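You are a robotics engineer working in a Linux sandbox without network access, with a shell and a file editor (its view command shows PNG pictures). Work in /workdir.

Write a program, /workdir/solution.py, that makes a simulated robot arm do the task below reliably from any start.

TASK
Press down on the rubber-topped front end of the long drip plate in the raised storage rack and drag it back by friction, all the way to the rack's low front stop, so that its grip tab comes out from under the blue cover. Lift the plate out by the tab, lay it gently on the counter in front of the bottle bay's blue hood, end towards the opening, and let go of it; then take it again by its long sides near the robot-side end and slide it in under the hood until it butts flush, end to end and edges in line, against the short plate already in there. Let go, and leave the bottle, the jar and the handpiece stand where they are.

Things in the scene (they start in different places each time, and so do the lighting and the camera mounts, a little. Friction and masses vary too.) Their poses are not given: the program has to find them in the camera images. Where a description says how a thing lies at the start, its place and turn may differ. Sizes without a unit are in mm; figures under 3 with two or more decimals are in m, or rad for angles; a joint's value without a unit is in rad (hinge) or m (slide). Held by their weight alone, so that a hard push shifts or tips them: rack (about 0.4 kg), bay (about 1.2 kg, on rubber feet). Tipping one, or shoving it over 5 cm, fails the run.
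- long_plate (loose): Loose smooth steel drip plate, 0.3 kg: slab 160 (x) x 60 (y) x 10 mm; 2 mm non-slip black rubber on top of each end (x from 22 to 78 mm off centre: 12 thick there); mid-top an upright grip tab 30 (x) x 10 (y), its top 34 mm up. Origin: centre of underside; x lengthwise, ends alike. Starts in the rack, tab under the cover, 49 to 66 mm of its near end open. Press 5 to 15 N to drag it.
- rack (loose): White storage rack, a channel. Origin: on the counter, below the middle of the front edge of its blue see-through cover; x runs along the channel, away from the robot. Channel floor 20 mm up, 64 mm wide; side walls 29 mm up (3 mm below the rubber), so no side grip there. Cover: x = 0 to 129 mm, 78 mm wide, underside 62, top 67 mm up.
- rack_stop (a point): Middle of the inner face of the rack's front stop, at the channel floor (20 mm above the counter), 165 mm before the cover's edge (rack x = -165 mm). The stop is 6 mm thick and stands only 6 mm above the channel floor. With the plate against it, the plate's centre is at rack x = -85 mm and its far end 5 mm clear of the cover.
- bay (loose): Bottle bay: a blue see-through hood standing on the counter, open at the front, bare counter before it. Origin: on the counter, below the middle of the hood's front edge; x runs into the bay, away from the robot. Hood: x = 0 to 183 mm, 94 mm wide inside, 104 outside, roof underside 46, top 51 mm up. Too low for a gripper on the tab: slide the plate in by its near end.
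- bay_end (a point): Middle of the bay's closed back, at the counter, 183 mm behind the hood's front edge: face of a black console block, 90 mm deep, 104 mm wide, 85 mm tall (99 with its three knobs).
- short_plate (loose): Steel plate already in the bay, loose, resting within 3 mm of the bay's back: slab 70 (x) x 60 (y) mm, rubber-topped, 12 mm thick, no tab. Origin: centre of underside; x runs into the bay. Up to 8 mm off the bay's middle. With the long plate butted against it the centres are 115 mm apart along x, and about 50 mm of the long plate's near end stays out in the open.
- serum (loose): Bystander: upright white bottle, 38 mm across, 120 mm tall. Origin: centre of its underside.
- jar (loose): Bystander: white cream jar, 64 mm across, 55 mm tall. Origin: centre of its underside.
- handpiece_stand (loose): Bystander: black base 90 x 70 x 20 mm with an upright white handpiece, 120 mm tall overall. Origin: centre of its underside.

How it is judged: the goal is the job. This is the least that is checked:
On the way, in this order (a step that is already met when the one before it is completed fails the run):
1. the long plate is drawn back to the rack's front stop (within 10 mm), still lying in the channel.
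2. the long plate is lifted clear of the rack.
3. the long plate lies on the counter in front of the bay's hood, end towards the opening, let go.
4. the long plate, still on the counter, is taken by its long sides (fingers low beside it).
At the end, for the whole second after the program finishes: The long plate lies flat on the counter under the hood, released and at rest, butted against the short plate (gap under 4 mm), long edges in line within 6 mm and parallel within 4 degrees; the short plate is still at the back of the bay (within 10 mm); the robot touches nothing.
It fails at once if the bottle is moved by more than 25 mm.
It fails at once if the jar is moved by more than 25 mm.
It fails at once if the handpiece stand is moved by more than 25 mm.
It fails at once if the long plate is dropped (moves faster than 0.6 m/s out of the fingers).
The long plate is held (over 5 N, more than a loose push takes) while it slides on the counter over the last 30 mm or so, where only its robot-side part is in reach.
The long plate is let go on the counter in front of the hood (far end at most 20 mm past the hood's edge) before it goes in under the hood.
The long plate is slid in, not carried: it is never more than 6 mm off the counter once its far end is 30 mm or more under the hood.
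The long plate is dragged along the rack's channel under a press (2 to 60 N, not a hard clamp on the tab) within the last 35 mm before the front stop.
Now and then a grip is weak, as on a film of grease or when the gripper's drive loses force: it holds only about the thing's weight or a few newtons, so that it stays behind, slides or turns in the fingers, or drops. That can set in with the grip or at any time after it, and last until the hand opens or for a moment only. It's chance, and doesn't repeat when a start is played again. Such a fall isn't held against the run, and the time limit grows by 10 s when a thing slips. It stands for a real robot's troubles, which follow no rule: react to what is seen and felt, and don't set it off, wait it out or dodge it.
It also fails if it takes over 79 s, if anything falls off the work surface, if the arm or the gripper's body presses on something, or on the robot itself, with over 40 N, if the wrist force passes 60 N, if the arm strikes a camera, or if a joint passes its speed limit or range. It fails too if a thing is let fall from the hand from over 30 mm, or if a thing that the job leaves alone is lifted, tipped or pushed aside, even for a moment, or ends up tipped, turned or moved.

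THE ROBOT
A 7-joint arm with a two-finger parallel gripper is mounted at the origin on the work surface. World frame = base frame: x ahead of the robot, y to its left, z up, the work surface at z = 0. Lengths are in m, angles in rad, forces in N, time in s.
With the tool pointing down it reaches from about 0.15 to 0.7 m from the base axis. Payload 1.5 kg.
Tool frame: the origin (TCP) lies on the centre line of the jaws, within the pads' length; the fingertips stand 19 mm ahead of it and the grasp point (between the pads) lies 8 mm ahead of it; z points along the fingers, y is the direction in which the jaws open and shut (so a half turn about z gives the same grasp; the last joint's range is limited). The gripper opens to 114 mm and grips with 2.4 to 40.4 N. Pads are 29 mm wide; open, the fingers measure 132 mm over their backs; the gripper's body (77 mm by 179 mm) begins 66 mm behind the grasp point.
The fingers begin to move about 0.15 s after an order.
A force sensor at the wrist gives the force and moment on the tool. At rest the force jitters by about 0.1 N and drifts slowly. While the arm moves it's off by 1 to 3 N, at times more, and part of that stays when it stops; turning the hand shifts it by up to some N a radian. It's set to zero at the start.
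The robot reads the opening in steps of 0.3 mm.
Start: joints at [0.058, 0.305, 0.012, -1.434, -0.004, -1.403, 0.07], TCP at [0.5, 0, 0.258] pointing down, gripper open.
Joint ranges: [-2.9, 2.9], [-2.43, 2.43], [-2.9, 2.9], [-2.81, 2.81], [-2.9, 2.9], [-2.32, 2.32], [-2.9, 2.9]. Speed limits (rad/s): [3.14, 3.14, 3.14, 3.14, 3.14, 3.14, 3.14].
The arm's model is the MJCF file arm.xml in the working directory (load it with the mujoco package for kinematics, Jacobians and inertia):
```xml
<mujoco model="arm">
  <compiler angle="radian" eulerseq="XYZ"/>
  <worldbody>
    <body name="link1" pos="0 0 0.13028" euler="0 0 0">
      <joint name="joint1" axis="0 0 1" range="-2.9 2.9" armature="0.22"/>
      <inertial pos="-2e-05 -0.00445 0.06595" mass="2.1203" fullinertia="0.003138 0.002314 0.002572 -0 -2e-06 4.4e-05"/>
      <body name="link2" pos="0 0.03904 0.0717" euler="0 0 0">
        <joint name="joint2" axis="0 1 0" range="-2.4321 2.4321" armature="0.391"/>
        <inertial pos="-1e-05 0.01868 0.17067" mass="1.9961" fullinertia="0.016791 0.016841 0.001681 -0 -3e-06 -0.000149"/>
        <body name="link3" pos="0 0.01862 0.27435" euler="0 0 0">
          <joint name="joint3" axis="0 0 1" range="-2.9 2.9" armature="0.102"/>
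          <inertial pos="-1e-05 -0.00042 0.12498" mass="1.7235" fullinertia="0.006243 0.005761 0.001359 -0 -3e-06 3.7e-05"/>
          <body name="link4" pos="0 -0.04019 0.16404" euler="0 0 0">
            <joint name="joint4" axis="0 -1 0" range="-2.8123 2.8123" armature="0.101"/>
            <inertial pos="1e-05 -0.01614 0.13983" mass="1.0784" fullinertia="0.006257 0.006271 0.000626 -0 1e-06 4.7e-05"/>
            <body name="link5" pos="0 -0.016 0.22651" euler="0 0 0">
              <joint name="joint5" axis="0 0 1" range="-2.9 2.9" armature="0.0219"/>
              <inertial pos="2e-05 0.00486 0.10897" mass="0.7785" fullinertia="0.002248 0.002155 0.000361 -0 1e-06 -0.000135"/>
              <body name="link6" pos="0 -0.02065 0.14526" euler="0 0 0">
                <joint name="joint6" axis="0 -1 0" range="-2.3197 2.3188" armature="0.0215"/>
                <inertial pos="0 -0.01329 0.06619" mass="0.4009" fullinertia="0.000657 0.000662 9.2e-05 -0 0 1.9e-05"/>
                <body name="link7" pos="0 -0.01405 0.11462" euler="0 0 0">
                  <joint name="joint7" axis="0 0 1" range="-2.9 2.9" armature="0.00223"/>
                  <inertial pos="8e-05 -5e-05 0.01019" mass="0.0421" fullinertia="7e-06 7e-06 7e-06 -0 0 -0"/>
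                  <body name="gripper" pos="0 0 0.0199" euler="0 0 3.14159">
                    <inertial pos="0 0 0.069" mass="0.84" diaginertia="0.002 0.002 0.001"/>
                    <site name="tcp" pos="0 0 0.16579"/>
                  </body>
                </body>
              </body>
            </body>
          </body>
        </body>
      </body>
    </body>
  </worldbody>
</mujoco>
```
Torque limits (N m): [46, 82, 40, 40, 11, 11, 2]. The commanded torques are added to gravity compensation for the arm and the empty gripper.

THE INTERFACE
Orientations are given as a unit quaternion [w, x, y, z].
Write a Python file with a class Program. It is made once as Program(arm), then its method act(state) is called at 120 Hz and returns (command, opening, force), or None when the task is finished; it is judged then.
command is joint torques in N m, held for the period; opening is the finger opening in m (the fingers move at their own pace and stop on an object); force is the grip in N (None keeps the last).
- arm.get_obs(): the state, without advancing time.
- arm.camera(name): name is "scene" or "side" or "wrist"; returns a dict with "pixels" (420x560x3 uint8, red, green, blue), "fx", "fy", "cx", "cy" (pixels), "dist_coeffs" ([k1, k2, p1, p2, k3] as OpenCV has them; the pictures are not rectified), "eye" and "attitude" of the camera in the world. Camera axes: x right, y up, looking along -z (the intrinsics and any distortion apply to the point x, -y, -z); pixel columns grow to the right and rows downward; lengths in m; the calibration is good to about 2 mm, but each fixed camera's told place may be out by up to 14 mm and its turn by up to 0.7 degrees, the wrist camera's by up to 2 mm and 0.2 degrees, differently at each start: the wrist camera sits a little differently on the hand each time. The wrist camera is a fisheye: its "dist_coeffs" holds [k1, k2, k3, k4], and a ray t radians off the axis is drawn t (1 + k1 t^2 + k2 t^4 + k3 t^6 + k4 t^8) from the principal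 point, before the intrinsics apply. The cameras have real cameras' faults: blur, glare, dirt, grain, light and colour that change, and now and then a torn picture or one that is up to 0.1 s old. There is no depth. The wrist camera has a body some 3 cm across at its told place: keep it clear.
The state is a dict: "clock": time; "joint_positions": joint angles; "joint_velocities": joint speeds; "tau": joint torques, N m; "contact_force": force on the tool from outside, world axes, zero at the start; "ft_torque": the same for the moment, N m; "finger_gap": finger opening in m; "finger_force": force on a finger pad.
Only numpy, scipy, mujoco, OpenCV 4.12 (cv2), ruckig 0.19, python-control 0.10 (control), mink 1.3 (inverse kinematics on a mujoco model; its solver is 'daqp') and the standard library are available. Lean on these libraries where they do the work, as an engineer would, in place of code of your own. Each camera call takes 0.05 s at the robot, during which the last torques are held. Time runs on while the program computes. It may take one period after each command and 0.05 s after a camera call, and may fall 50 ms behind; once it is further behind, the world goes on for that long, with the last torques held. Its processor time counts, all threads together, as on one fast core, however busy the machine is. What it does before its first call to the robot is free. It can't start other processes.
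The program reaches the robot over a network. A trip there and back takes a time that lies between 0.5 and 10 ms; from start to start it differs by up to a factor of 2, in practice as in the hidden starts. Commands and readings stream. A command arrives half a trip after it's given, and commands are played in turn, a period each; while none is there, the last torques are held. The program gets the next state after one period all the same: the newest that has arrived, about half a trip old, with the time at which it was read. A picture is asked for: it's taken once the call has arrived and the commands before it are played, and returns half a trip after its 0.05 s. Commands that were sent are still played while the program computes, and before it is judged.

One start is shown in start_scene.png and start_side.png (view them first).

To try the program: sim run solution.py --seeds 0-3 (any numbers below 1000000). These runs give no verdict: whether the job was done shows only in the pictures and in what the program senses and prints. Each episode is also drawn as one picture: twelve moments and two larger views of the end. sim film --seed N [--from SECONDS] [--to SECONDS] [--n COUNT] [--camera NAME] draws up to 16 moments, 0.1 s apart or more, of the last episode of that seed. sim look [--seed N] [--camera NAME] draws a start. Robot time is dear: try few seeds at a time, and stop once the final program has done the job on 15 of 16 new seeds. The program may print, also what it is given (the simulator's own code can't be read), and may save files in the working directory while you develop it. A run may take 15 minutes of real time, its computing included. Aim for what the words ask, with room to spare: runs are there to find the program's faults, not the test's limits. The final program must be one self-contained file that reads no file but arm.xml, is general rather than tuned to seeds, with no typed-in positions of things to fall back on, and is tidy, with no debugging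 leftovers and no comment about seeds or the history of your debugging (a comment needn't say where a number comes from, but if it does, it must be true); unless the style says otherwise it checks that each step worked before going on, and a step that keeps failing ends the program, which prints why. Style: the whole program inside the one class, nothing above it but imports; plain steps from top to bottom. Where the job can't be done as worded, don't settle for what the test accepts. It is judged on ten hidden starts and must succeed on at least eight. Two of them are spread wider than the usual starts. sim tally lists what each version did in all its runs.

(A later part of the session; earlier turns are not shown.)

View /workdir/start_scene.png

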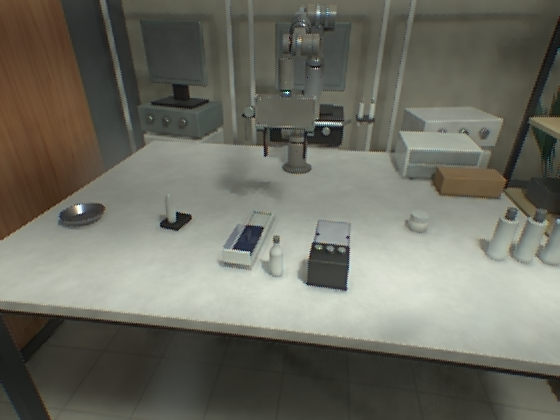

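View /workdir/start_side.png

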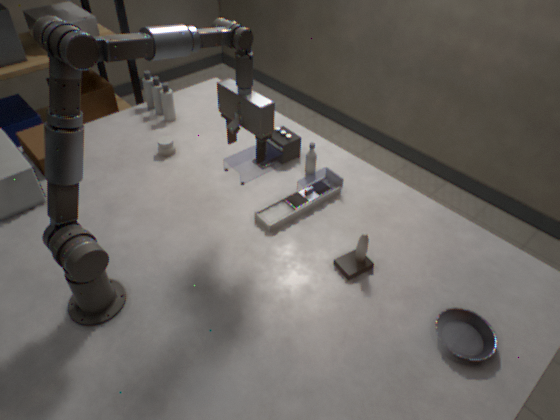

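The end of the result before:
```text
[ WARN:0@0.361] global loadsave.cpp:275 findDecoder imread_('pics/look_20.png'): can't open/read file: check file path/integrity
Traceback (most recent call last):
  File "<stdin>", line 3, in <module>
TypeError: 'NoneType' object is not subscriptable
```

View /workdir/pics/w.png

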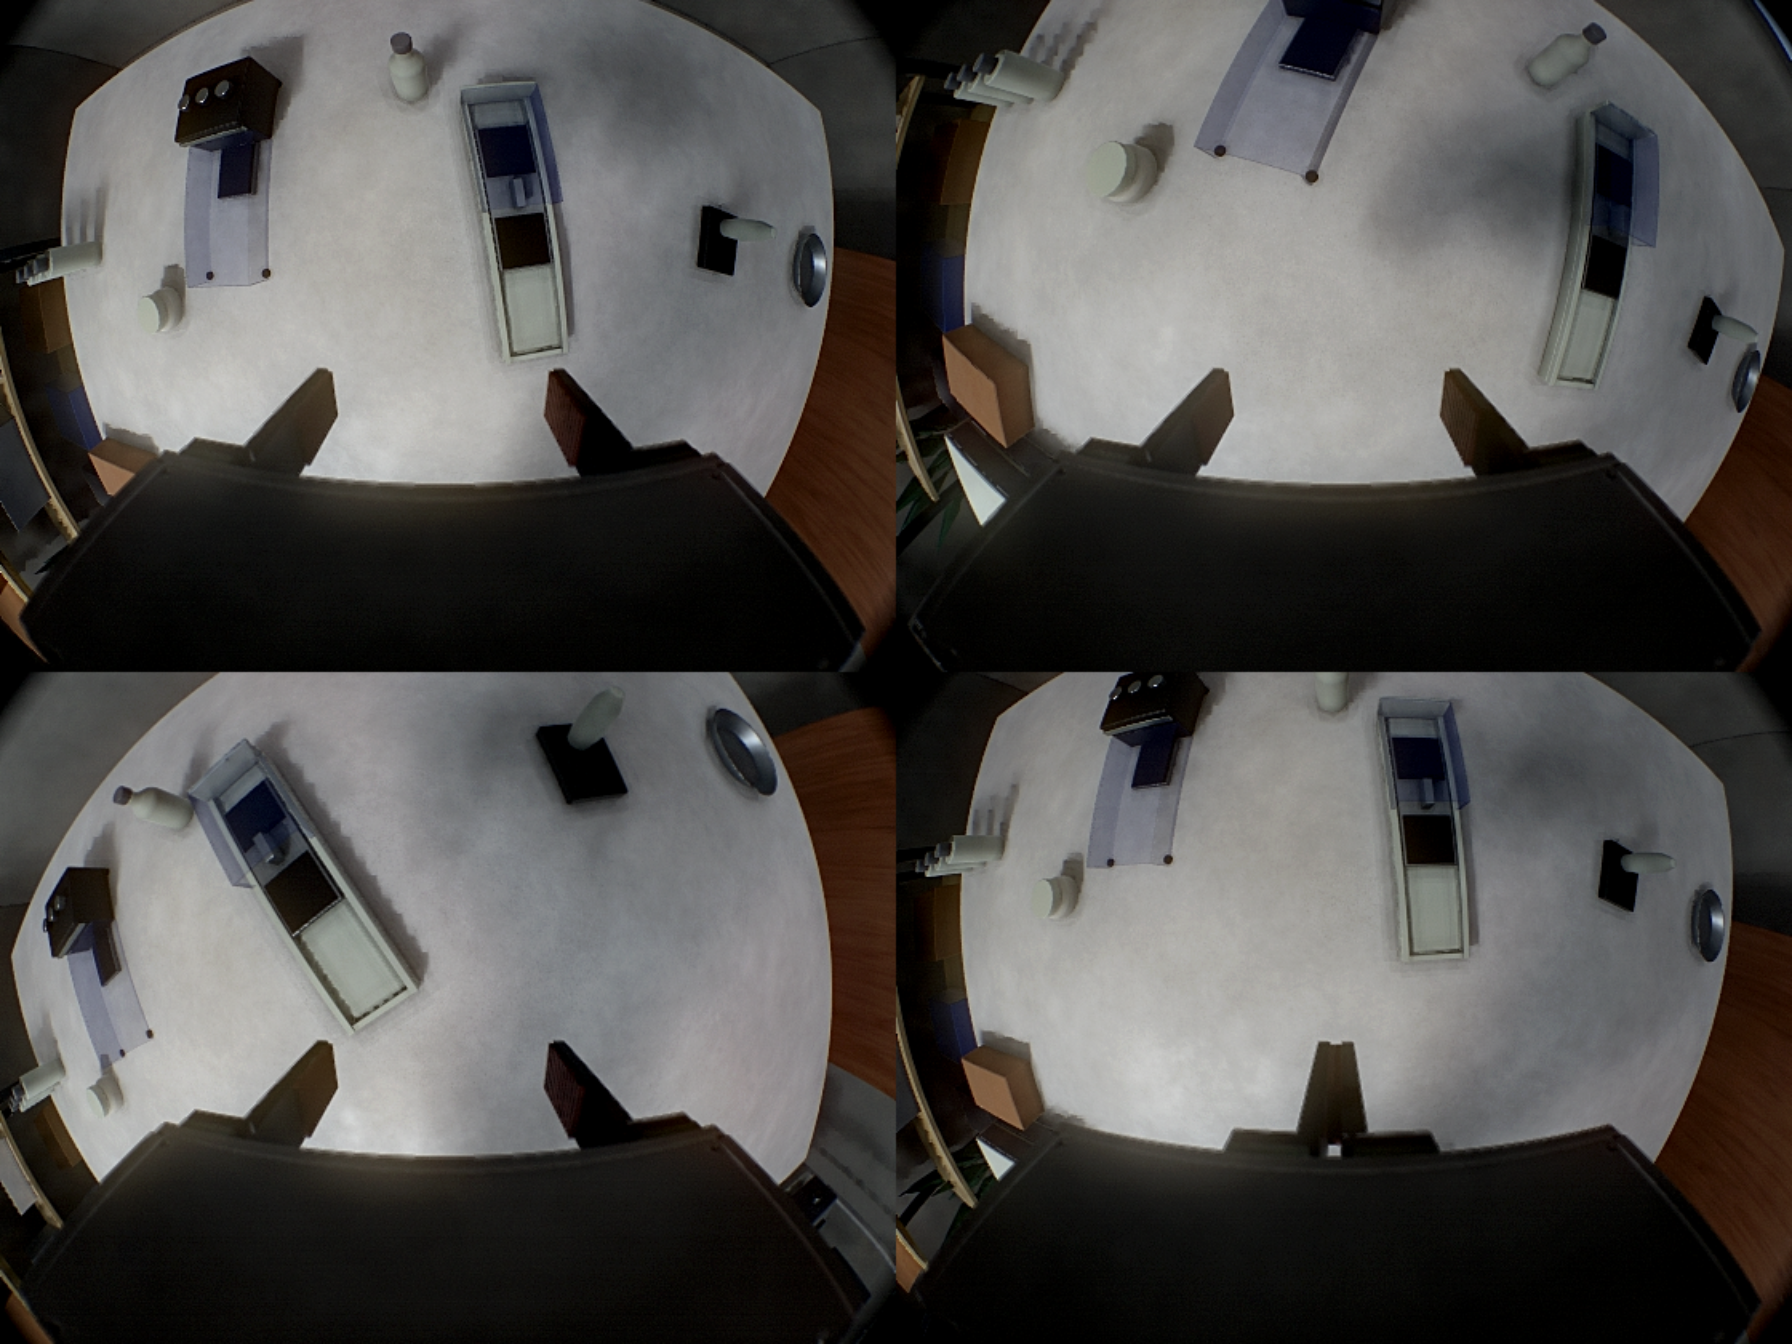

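```bash
cd /workdir; ls pics
python - <<'EOF'
import cv2,numpy as np,pickle,glob,mujoco
from scipy.spatial.transform import Rotation as Rot
w=[cv2.imread(f'pics/look_{s}.png')[:310] for s in range(4,20)]
cv2.imwrite('pics/w.png',np.vstack([np.hstack(w[i:i+4]) for i in range(0,16,4)]))
log,pics=pickle.load(open(sorted(glob.glob('data/probe*'))[-1],'rb'))
m=mujoco.MjModel.from_xml_path('arm.xml');d=mujoco.MjData(m)
np.set_printoptions(precision=4,suppress=True,linewidth=200)
for p in pics:
    if p['name']!='wrist':continue
    d.qpos[:]=p['st']['joint_positions'];mujoco.mj_forward(m,d);R=d.site_xmat[0].reshape(3,3)
    print(R.T@(p['eye']-d.site_xpos[0]),(Rot.from_matrix(R).inv()*Rot.from_quat(p['attitude'],scalar_first=True)).as_matrix().ravel())
t=np.array([l[0]['clock'] for l in log]);g=lambda k:np.array([l[0][k] for l in log])
q,v,ta=g('joint_positions'),g('joint_velocities'),g('tau');tau=np.array([l[3] for l in log])
from scipy.ndimage import gaussian_filter1d as gf
a=np.gradient(gf(v,4,axis=0),t,axis=0);ID=[];G=[]
for i in range(len(t)):
    d.qpos[:]=q[i];d.qvel[:]=0;mujoco.mj_forward(m,d);G.append(d.qfrc_bias.copy());d.qvel[:]=v[i];d.qacc[:]=a[i];mujoco.mj_inverse(m,d);ID.append(d.qfrc_inverse-G[-1])
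r=np.roll(gf(tau,4,axis=0),2,0)-ID;G=np.array(G)
for j in range(7):
    k=abs(v[:,j])>.02;A=np.c_[np.sign(v[k,j]),v[k,j],np.ones(k.sum())]
    x=np.linalg.lstsq(A,r[k,j])[0];print(j,x,(A@x-r[k,j]).std(),abs(G[k,j]).mean())
    A=np.c_[np.array([np.roll(tau[:,j],s) for s in range(6)]).T,v[:,j],np.ones(len(t))][10:]
    print('   lag',np.linalg.lstsq(A,(ta-G)[10:,j])[0])
dq=np.gradient(q,t,axis=0)
print(np.linalg.lstsq(np.array([np.roll(dq[:,0],s) for s in range(-1,4)]).T[20:200],v[20:200,0])[0])
EOF
```

View /workdir/pics/w.png

```text
film_2_0.png
film_2_1.png
film_3_1.png
look_1.png
look_10.png
look_11.png
look_12.png
look_13.png
look_14.png
look_15.png
look_16.png
look_17.png
look_18.png
look_19.png
look_2.png
look_3.png
look_4.png
look_5.png
look_6.png
look_7.png
look_8.png
look_9.png
p.png
w.png
[ 0.0795  0.0013 -0.1462] [ 0.0007  0.9609  0.2769  1.     -0.0005 -0.0007 -0.0005  0.2769 -0.9609]
[ 0.0794  0.0013 -0.1462] [-0.0001  0.9609  0.277   1.      0.0003 -0.0004 -0.0005  0.277  -0.9609]
[ 0.0795  0.0011 -0.1463] [ 0.0018  0.9609  0.2768  1.     -0.0018 -0.0003  0.0002  0.2768 -0.9609]
[ 0.0795  0.0013 -0.1463] [ 0.0009  0.9609  0.2768  1.     -0.0005 -0.0013 -0.0011  0.2768 -0.9609]
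0 [ 1.0526  1.2677 -0.0077] 0.1773061981427797 0.0
   lag [ 0.7418 -0.5966  0.513   0.0485  0.1978 -0.0998 -0.357   0.0509]
1 [ 3.9528  1.3386 -0.0229] 0.2014700446426812 13.387352453790328
   lag [ 0.8555 -0.7146  0.387   0.2581 -0.1713  0.38   -1.1054 -0.03  ]
2 [ 0.9743  0.9155 -0.0141] 0.11170920862737449 0.5785510041695239
   lag [ 0.7055 -0.5064  0.5368  0.1455  0.0804 -0.0011 -0.7747  0.0107]
3 [1.883  1.0711 0.0021] 0.032913011681601725 8.132456269841402
   lag [ 0.9018 -0.7998  0.403   0.3323 -0.4732  0.6321 -0.9641  0.0203]
4 [ 0.3117  0.8843 -0.0021] 0.014328367317302552 0.36093997246309945
   lag [ 0.0228  0.0845  0.5627  0.0999  0.0266  0.2031 -0.9304 -0.0035]
5 [0.2632 0.9579 0.0004] 0.01718394196670452 0.0634042410080398
   lag [ 0.9329 -0.7326 -0.042  -0.2378  0.4117  0.6698 -0.9263 -0.0144]
6 [ 0.0598  0.1925 -0.    ] 0.0010547832298806446 8.565260442256916e-07
   lag [-0.3223  2.7277 -2.5959 -2.154   5.0207 -1.6794 -0.1806  0.0008]
[ 1.0219 -0.4864  0.2889 -0.3568  0.4983]
```

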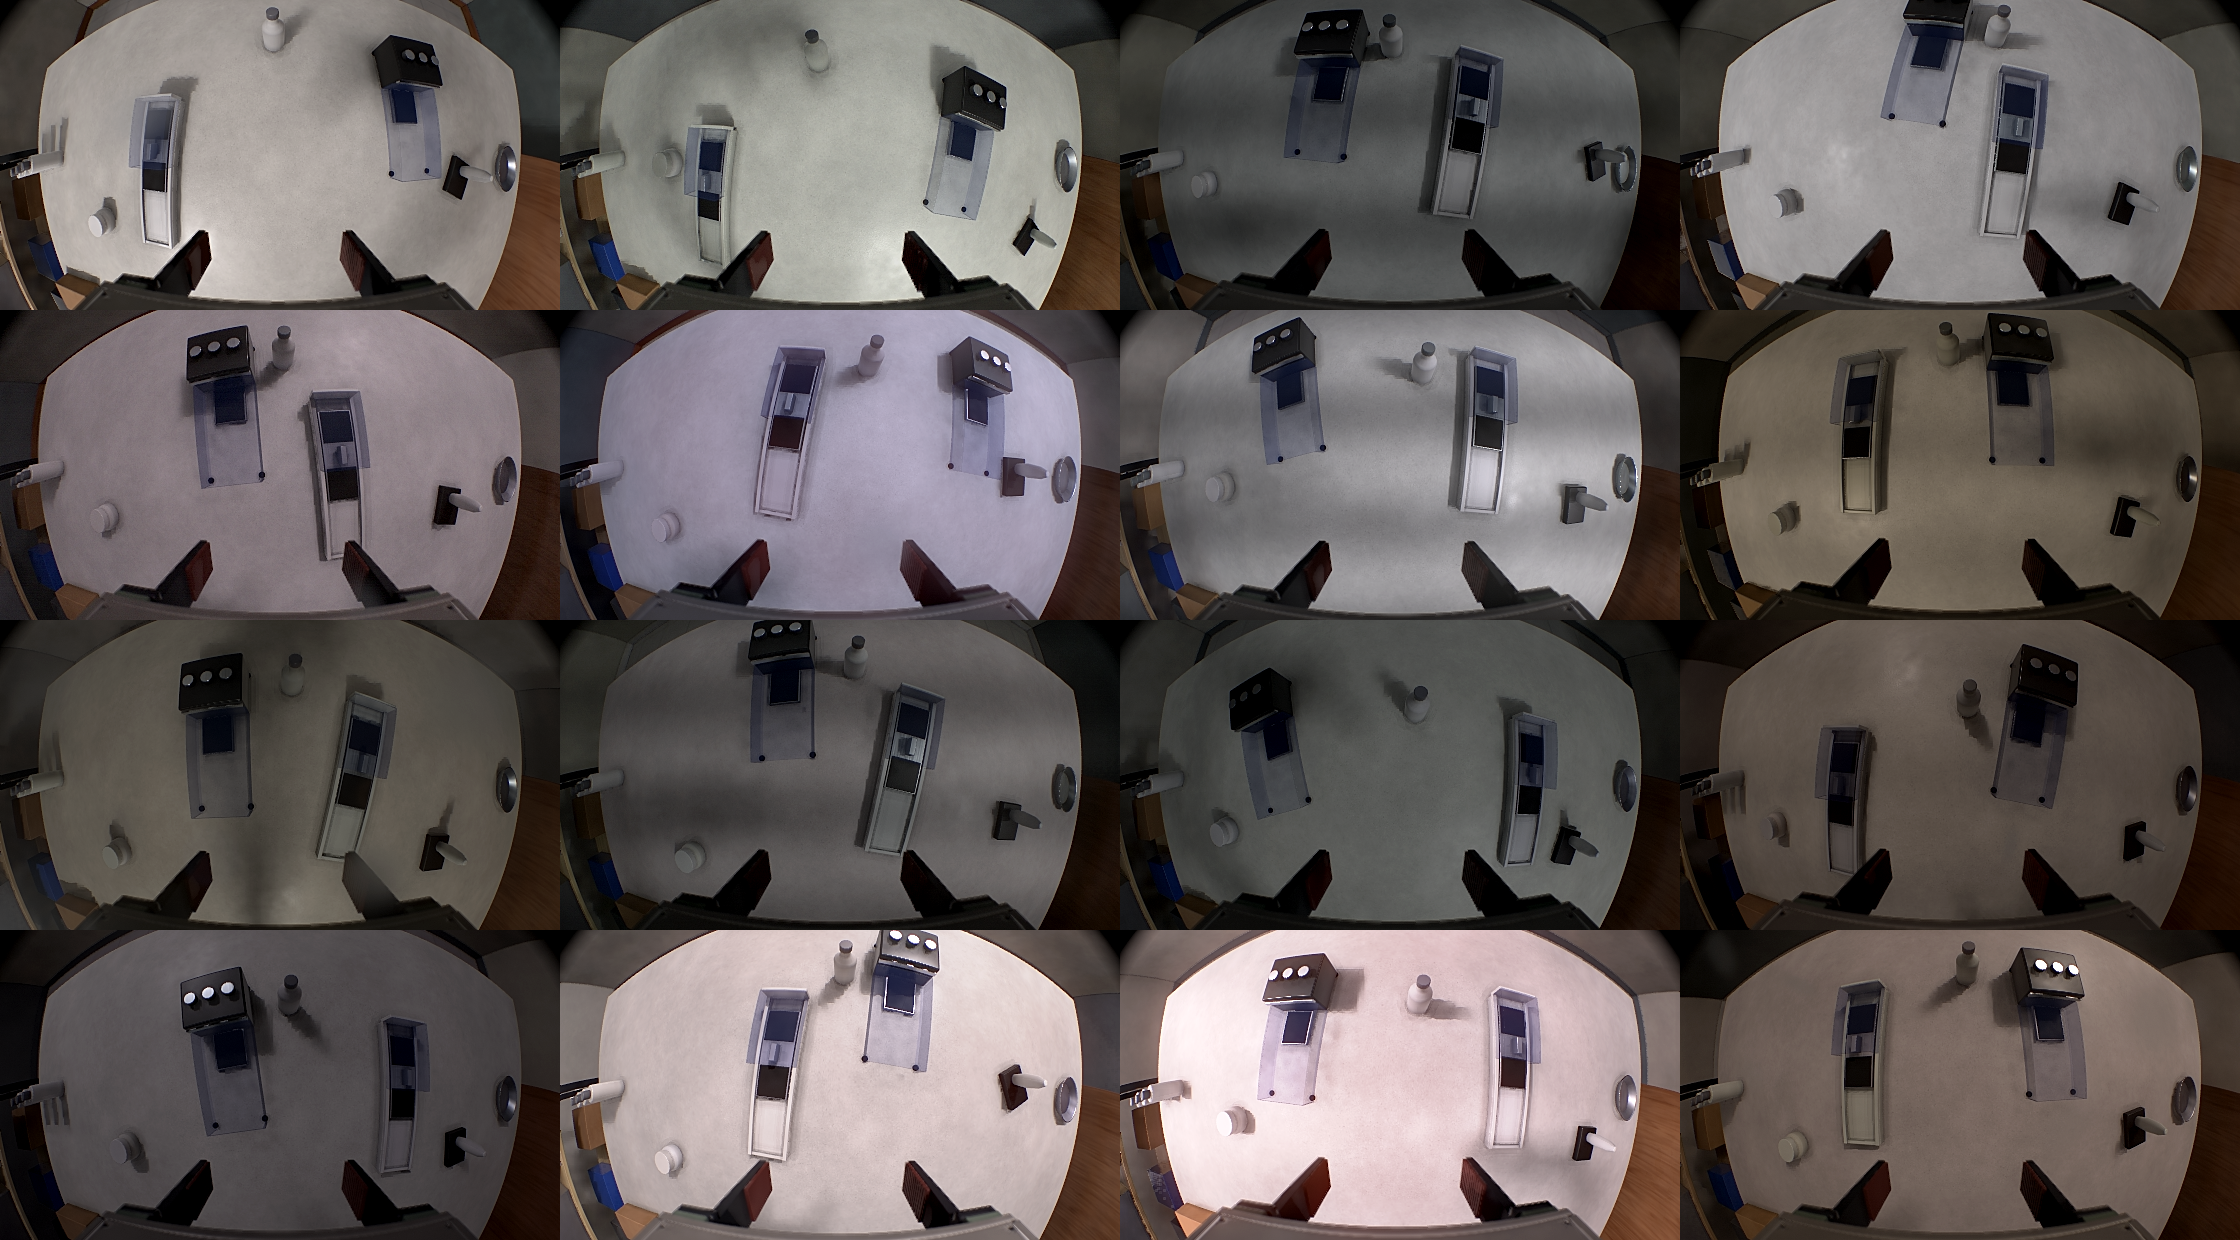

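```bash
cd /workdir; cat > dev/vis.py <<'EOF'
import numpy as np, cv2
from scipy.spatial.transform import Rotation
class V:
    def project(self, shot, points):
        rot = Rotation.from_quat(shot["attitude"], scalar_first=True).as_matrix()
        ray = (points - shot["eye"]) @ (rot * [1, -1, -1])
        off = np.hypot(ray[..., 0], ray[..., 1]) + 1e-9
        t = np.arctan2(off, ray[..., 2])
        scale = t * np.polyval([*shot["dist_coeffs"][::-1], 1], t * t) / off
        return (ray[..., :2] * scale[..., None] * [shot["fx"], shot["fy"]] + [shot["cx"], shot["cy"]]).astype(np.float32)
    def top(self,shot,c,z,half,step,yaw=0):
        X,Y=np.meshgrid(np.arange(half[0],-half[0]-1e-9,-step),np.arange(half[1],-half[1]-1e-9,-step),indexing='ij')
        cs,sn=np.cos(yaw),np.sin(yaw)
        return cv2.remap(shot['pixels'],self.project(shot,np.dstack([c[0]+cs*X-sn*Y,c[1]+sn*X+cs*Y,0*X+z])),None,cv2.INTER_CUBIC)
def starts():
    return [dict(fx=216.9825,fy=217.0945,cx=278.576,cy=209.4195,dist_coeffs=np.array([-0.02317,0.00144,-0.00121,-0.00016]),eye=np.array([0.57985232,0.00202946,0.39907273]),attitude=np.array([0.70170984,-0.10012845,0.10220615,-0.69794806]),pixels=cv2.imread(f'pics/look_{s}.png')[...,::-1].copy()) for s in [1]+list(range(4,20))]
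def norm(im): return cv2.convertScaleAbs(im[...,::-1],alpha=200/np.percentile(im,80))
if __name__=='__main__':
    w=[norm(V().top(s,(.55,0),.03,(.35,.55),.002)) for s in starts()]
    cv2.imwrite('pics/w.png',np.vstack([np.hstack(w[i:i+4]) for i in range(0,16,4)]))
EOF
python dev/vis.py
```

View /workdir/pics/w.png

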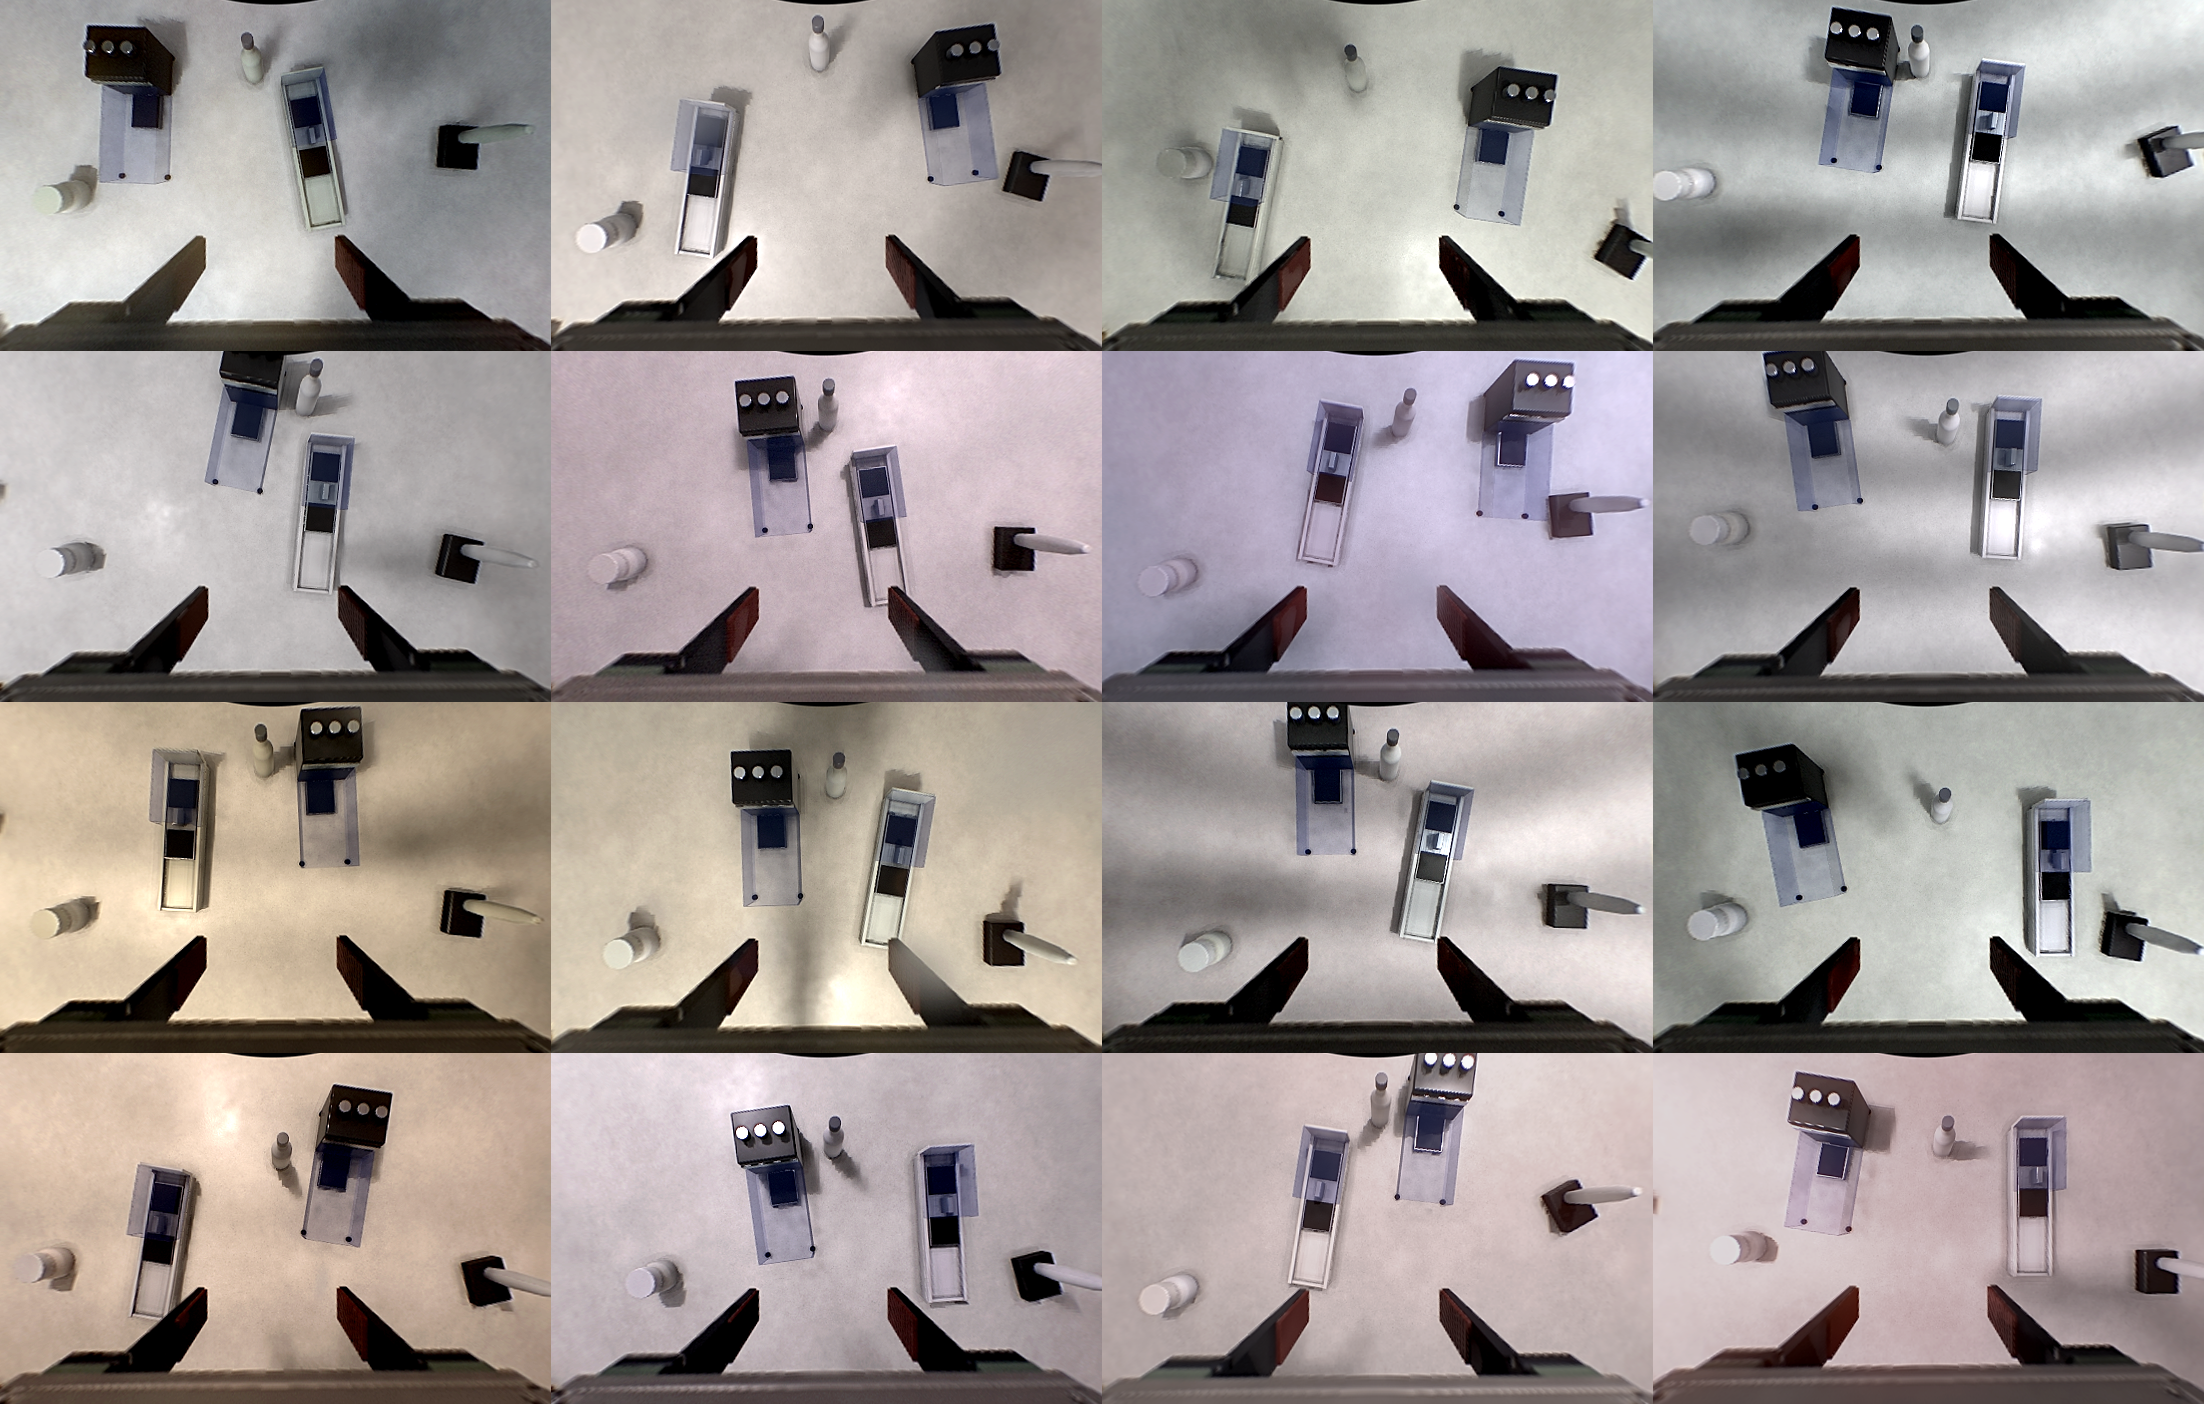

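```bash
cd /workdir; python - <<'EOF'
s=open('dev/vis.py').read()
s=s.replace("def starts():",'''    DARK, BLUE, ANY = 0, 1, 2
    @staticmethod
    def turn(yaw):
        return np.array([[np.cos(yaw), -np.sin(yaw)], [np.sin(yaw), np.cos(yaw)]])
    def at(self, pose, x, y=0.0):
        return np.r_[pose[:2] + self.turn(pose[2]) @ [x, y], pose[2]]
    @staticmethod
    def outline(x0, x1, half, z, kind, sides="nflr", pitch=7):
        rows = []
        spread = lambda a, b: np.linspace(a + 3, b - 3, max(2, round((b - a) / pitch)))
        for side, x, nx in (("n", x0, 1), ("f", x1, -1)):
            rows += [(x, y, z, nx, 0, kind) for y in spread(-half, half) if side in sides]
        for side, y, ny in (("l", half, -1), ("r", -half, 1)):
            rows += [(x, y, z, 0, ny, kind) for x in spread(x0, x1) if side in sides]
        return np.array(rows) * [1e-3, 1e-3, 1e-3, 1, 1, 1]
    def prep(self, shot):
        rgb = shot["pixels"].astype(np.float32)
        rgb = rgb / np.median(rgb[40:260:4, 80:480:4], axis=(0, 1))
        grey = rgb.mean(axis=2)
        soft = cv2.GaussianBlur(rgb, (0, 0), 1.0) + 0.15
        blue = np.log(2 * soft[..., 2] / (soft[..., 0] + soft[..., 1]))
        shot["layers"] = np.dstack([-np.log(grey + 0.15), 4 * blue])
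        return shot
    def match(self, shot, edges, guess, reach, swing, step, dz=0):
        size = np.abs(edges[:, :2]).max()
        pad = int(np.hypot(*edges[:, :2].T).max() / step) + 2
        n = int(reach / step)
        axis = np.arange(-n - pad, n + pad + 1) * step
        grid = np.dstack(np.meshgrid(guess[0] + axis, guess[1] + axis, indexing="ij"))
        slopes = {}
        blur = max(step, 0.0008)
        for z in np.unique(edges[:, 2]):
            where = self.project(shot, np.dstack([grid, np.full(grid.shape[:2], z+dz)]))
            plan = cv2.remap(shot["layers"], where, None, cv2.INTER_LINEAR, borderMode=cv2.BORDER_REPLICATE)
            plan = cv2.GaussianBlur(plan, (0, 0), blur / step)
            slopes[z] = np.gradient(plan * np.float32(8 * max(blur, 0.0015) / step), axis=(0, 1))
        best = (-np.inf, None)
        groups, member = np.unique(edges[:, 2:], axis=0, return_inverse=True)
        for yaw in guess[2] + np.linspace(-swing, swing, 2 * int(swing * size / step / 1.5) + 1):
            rot = self.turn(yaw)
            total = np.zeros((2 * n + 1, 2 * n + 1), np.float32)
            for k, (z, nx, ny, kind) in enumerate(groups):
                wx, wy = np.float32(rot @ [nx, ny])
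                layer = int(kind == self.BLUE)
                vote = wx * slopes[z][0][..., layer] + wy * slopes[z][1][..., layer]
                vote = np.abs(vote) if kind == self.ANY else vote
                vote /= 1 + np.abs(vote)
                for i, j in np.rint(edges[member == k, :2] @ rot.T / step).astype(int) + pad:
                    total += vote[i:i + 2 * n + 1, j:j + 2 * n + 1]
            i, j = np.unravel_index(total.argmax(), total.shape)
            if total[i, j] / len(edges) > best[0]:
                best = (total[i, j] / len(edges), np.r_[grid[i + pad, j + pad], yaw])
        return best
    def draw(self,im,shot,edges,pose,k=1,col=(0,255,0),dz=0):
        P=np.c_[edges[:,:2]@self.turn(pose[2]).T+pose[:2],edges[:,2]+dz]
        for u in self.project(shot,P): cv2.circle(im,tuple(np.rint((u+.5)*k-.5).astype(int)),1,col,-1)
    def models(s):
        o=s.outline
        s.rack_c=np.vstack([o(-56,0,29,32,0,'nlr'),o(44,100,29,32,0),o(0,129,39,67,1,'nlr',12)])
        s.bay_c=np.vstack([o(0,183,52,51,1,'nlr',10),o(113,183,30,12,0,'n'),o(183,273,52,85,0,'lr',12)])
def starts():''')
s=s[:s.index("if __name__")]+'''if __name__=='__main__':
    import time
    v=V();v.models();w=[]
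    for s in starts():
        v.prep(s);im=norm(s['pixels']);t=time.process_time();r=[]
        for e in (v.rack_c,v.bay_c):
            sc,p=v.match(s,e,[.55,0,0],.45,.8,.004);v.draw(im,s,e,p);r+=[sc,*p]
        print(np.round(r,3),time.process_time()-t);w.append(im[:310])
    cv2.imwrite('pics/w.png',np.vstack([np.hstack(w[i:i+4]) for i in range(0,16,4)]))
'''
open('dev/vis.py','w').write(s)
EOF
OMP_NUM_THREADS=1 python dev/vis.py
```

View /workdir/pics/w.png

```text
[ 0.685  0.606 -0.076  0.2    0.451  0.538  0.28  -0.044] 0.223794306
[ 0.487  0.562  0.24  -0.15   0.485  0.538 -0.272  0.156] 0.21296060100000003
[ 0.632  0.506  0.264 -0.2    0.443  0.466 -0.22  -0.133] 0.2184346049999999
[ 0.676  0.634 -0.12  -0.1    0.513  0.562  0.14  -0.089] 0.21519858399999992
[ 0.597  0.594 -0.092 -0.1    0.529  0.622  0.076 -0.156] 0.2199637029999999
[ 0.615  0.566 -0.104  0.15   0.546  0.534  0.08   0.089] 0.21872871199999988
[ 0.531  0.65   0.088 -0.2    0.35   0.566 -0.272 -0.022] 0.21776409200000013
[ 0.581  0.662 -0.156 -0.05   0.448  0.586  0.2    0.111] 0.21750977300000018
[ 0.636  0.646  0.188 -0.05   0.543  0.57  -0.1    0.022] 0.2194160460000001
[ 0.653  0.57  -0.136 -0.15   0.55   0.498  0.1    0.044] 0.21124877000000009
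[ 0.571  0.598 -0.112 -0.2    0.6    0.594  0.096  0.022] 0.2189819629999996
[ 0.695  0.562 -0.252  0.     0.529  0.506  0.228  0.178] 0.20945896000000008
[ 0.675  0.538  0.228 -0.15   0.549  0.522 -0.104 -0.156] 0.21190763199999996
[ 0.672  0.574 -0.232  0.1    0.538  0.49   0.072  0.156] 0.21983041299999995
[ 0.604  0.602  0.112 -0.15   0.462  0.602 -0.088 -0.111] 0.217090722
[ 0.583  0.63  -0.208  0.     0.36   0.546  0.224 -0.2  ] 0.21465495099999998
[ 0.629  0.626  0.184 -0.05   0.378  0.55  -0.184  0.156] 0.21780140400000025
```

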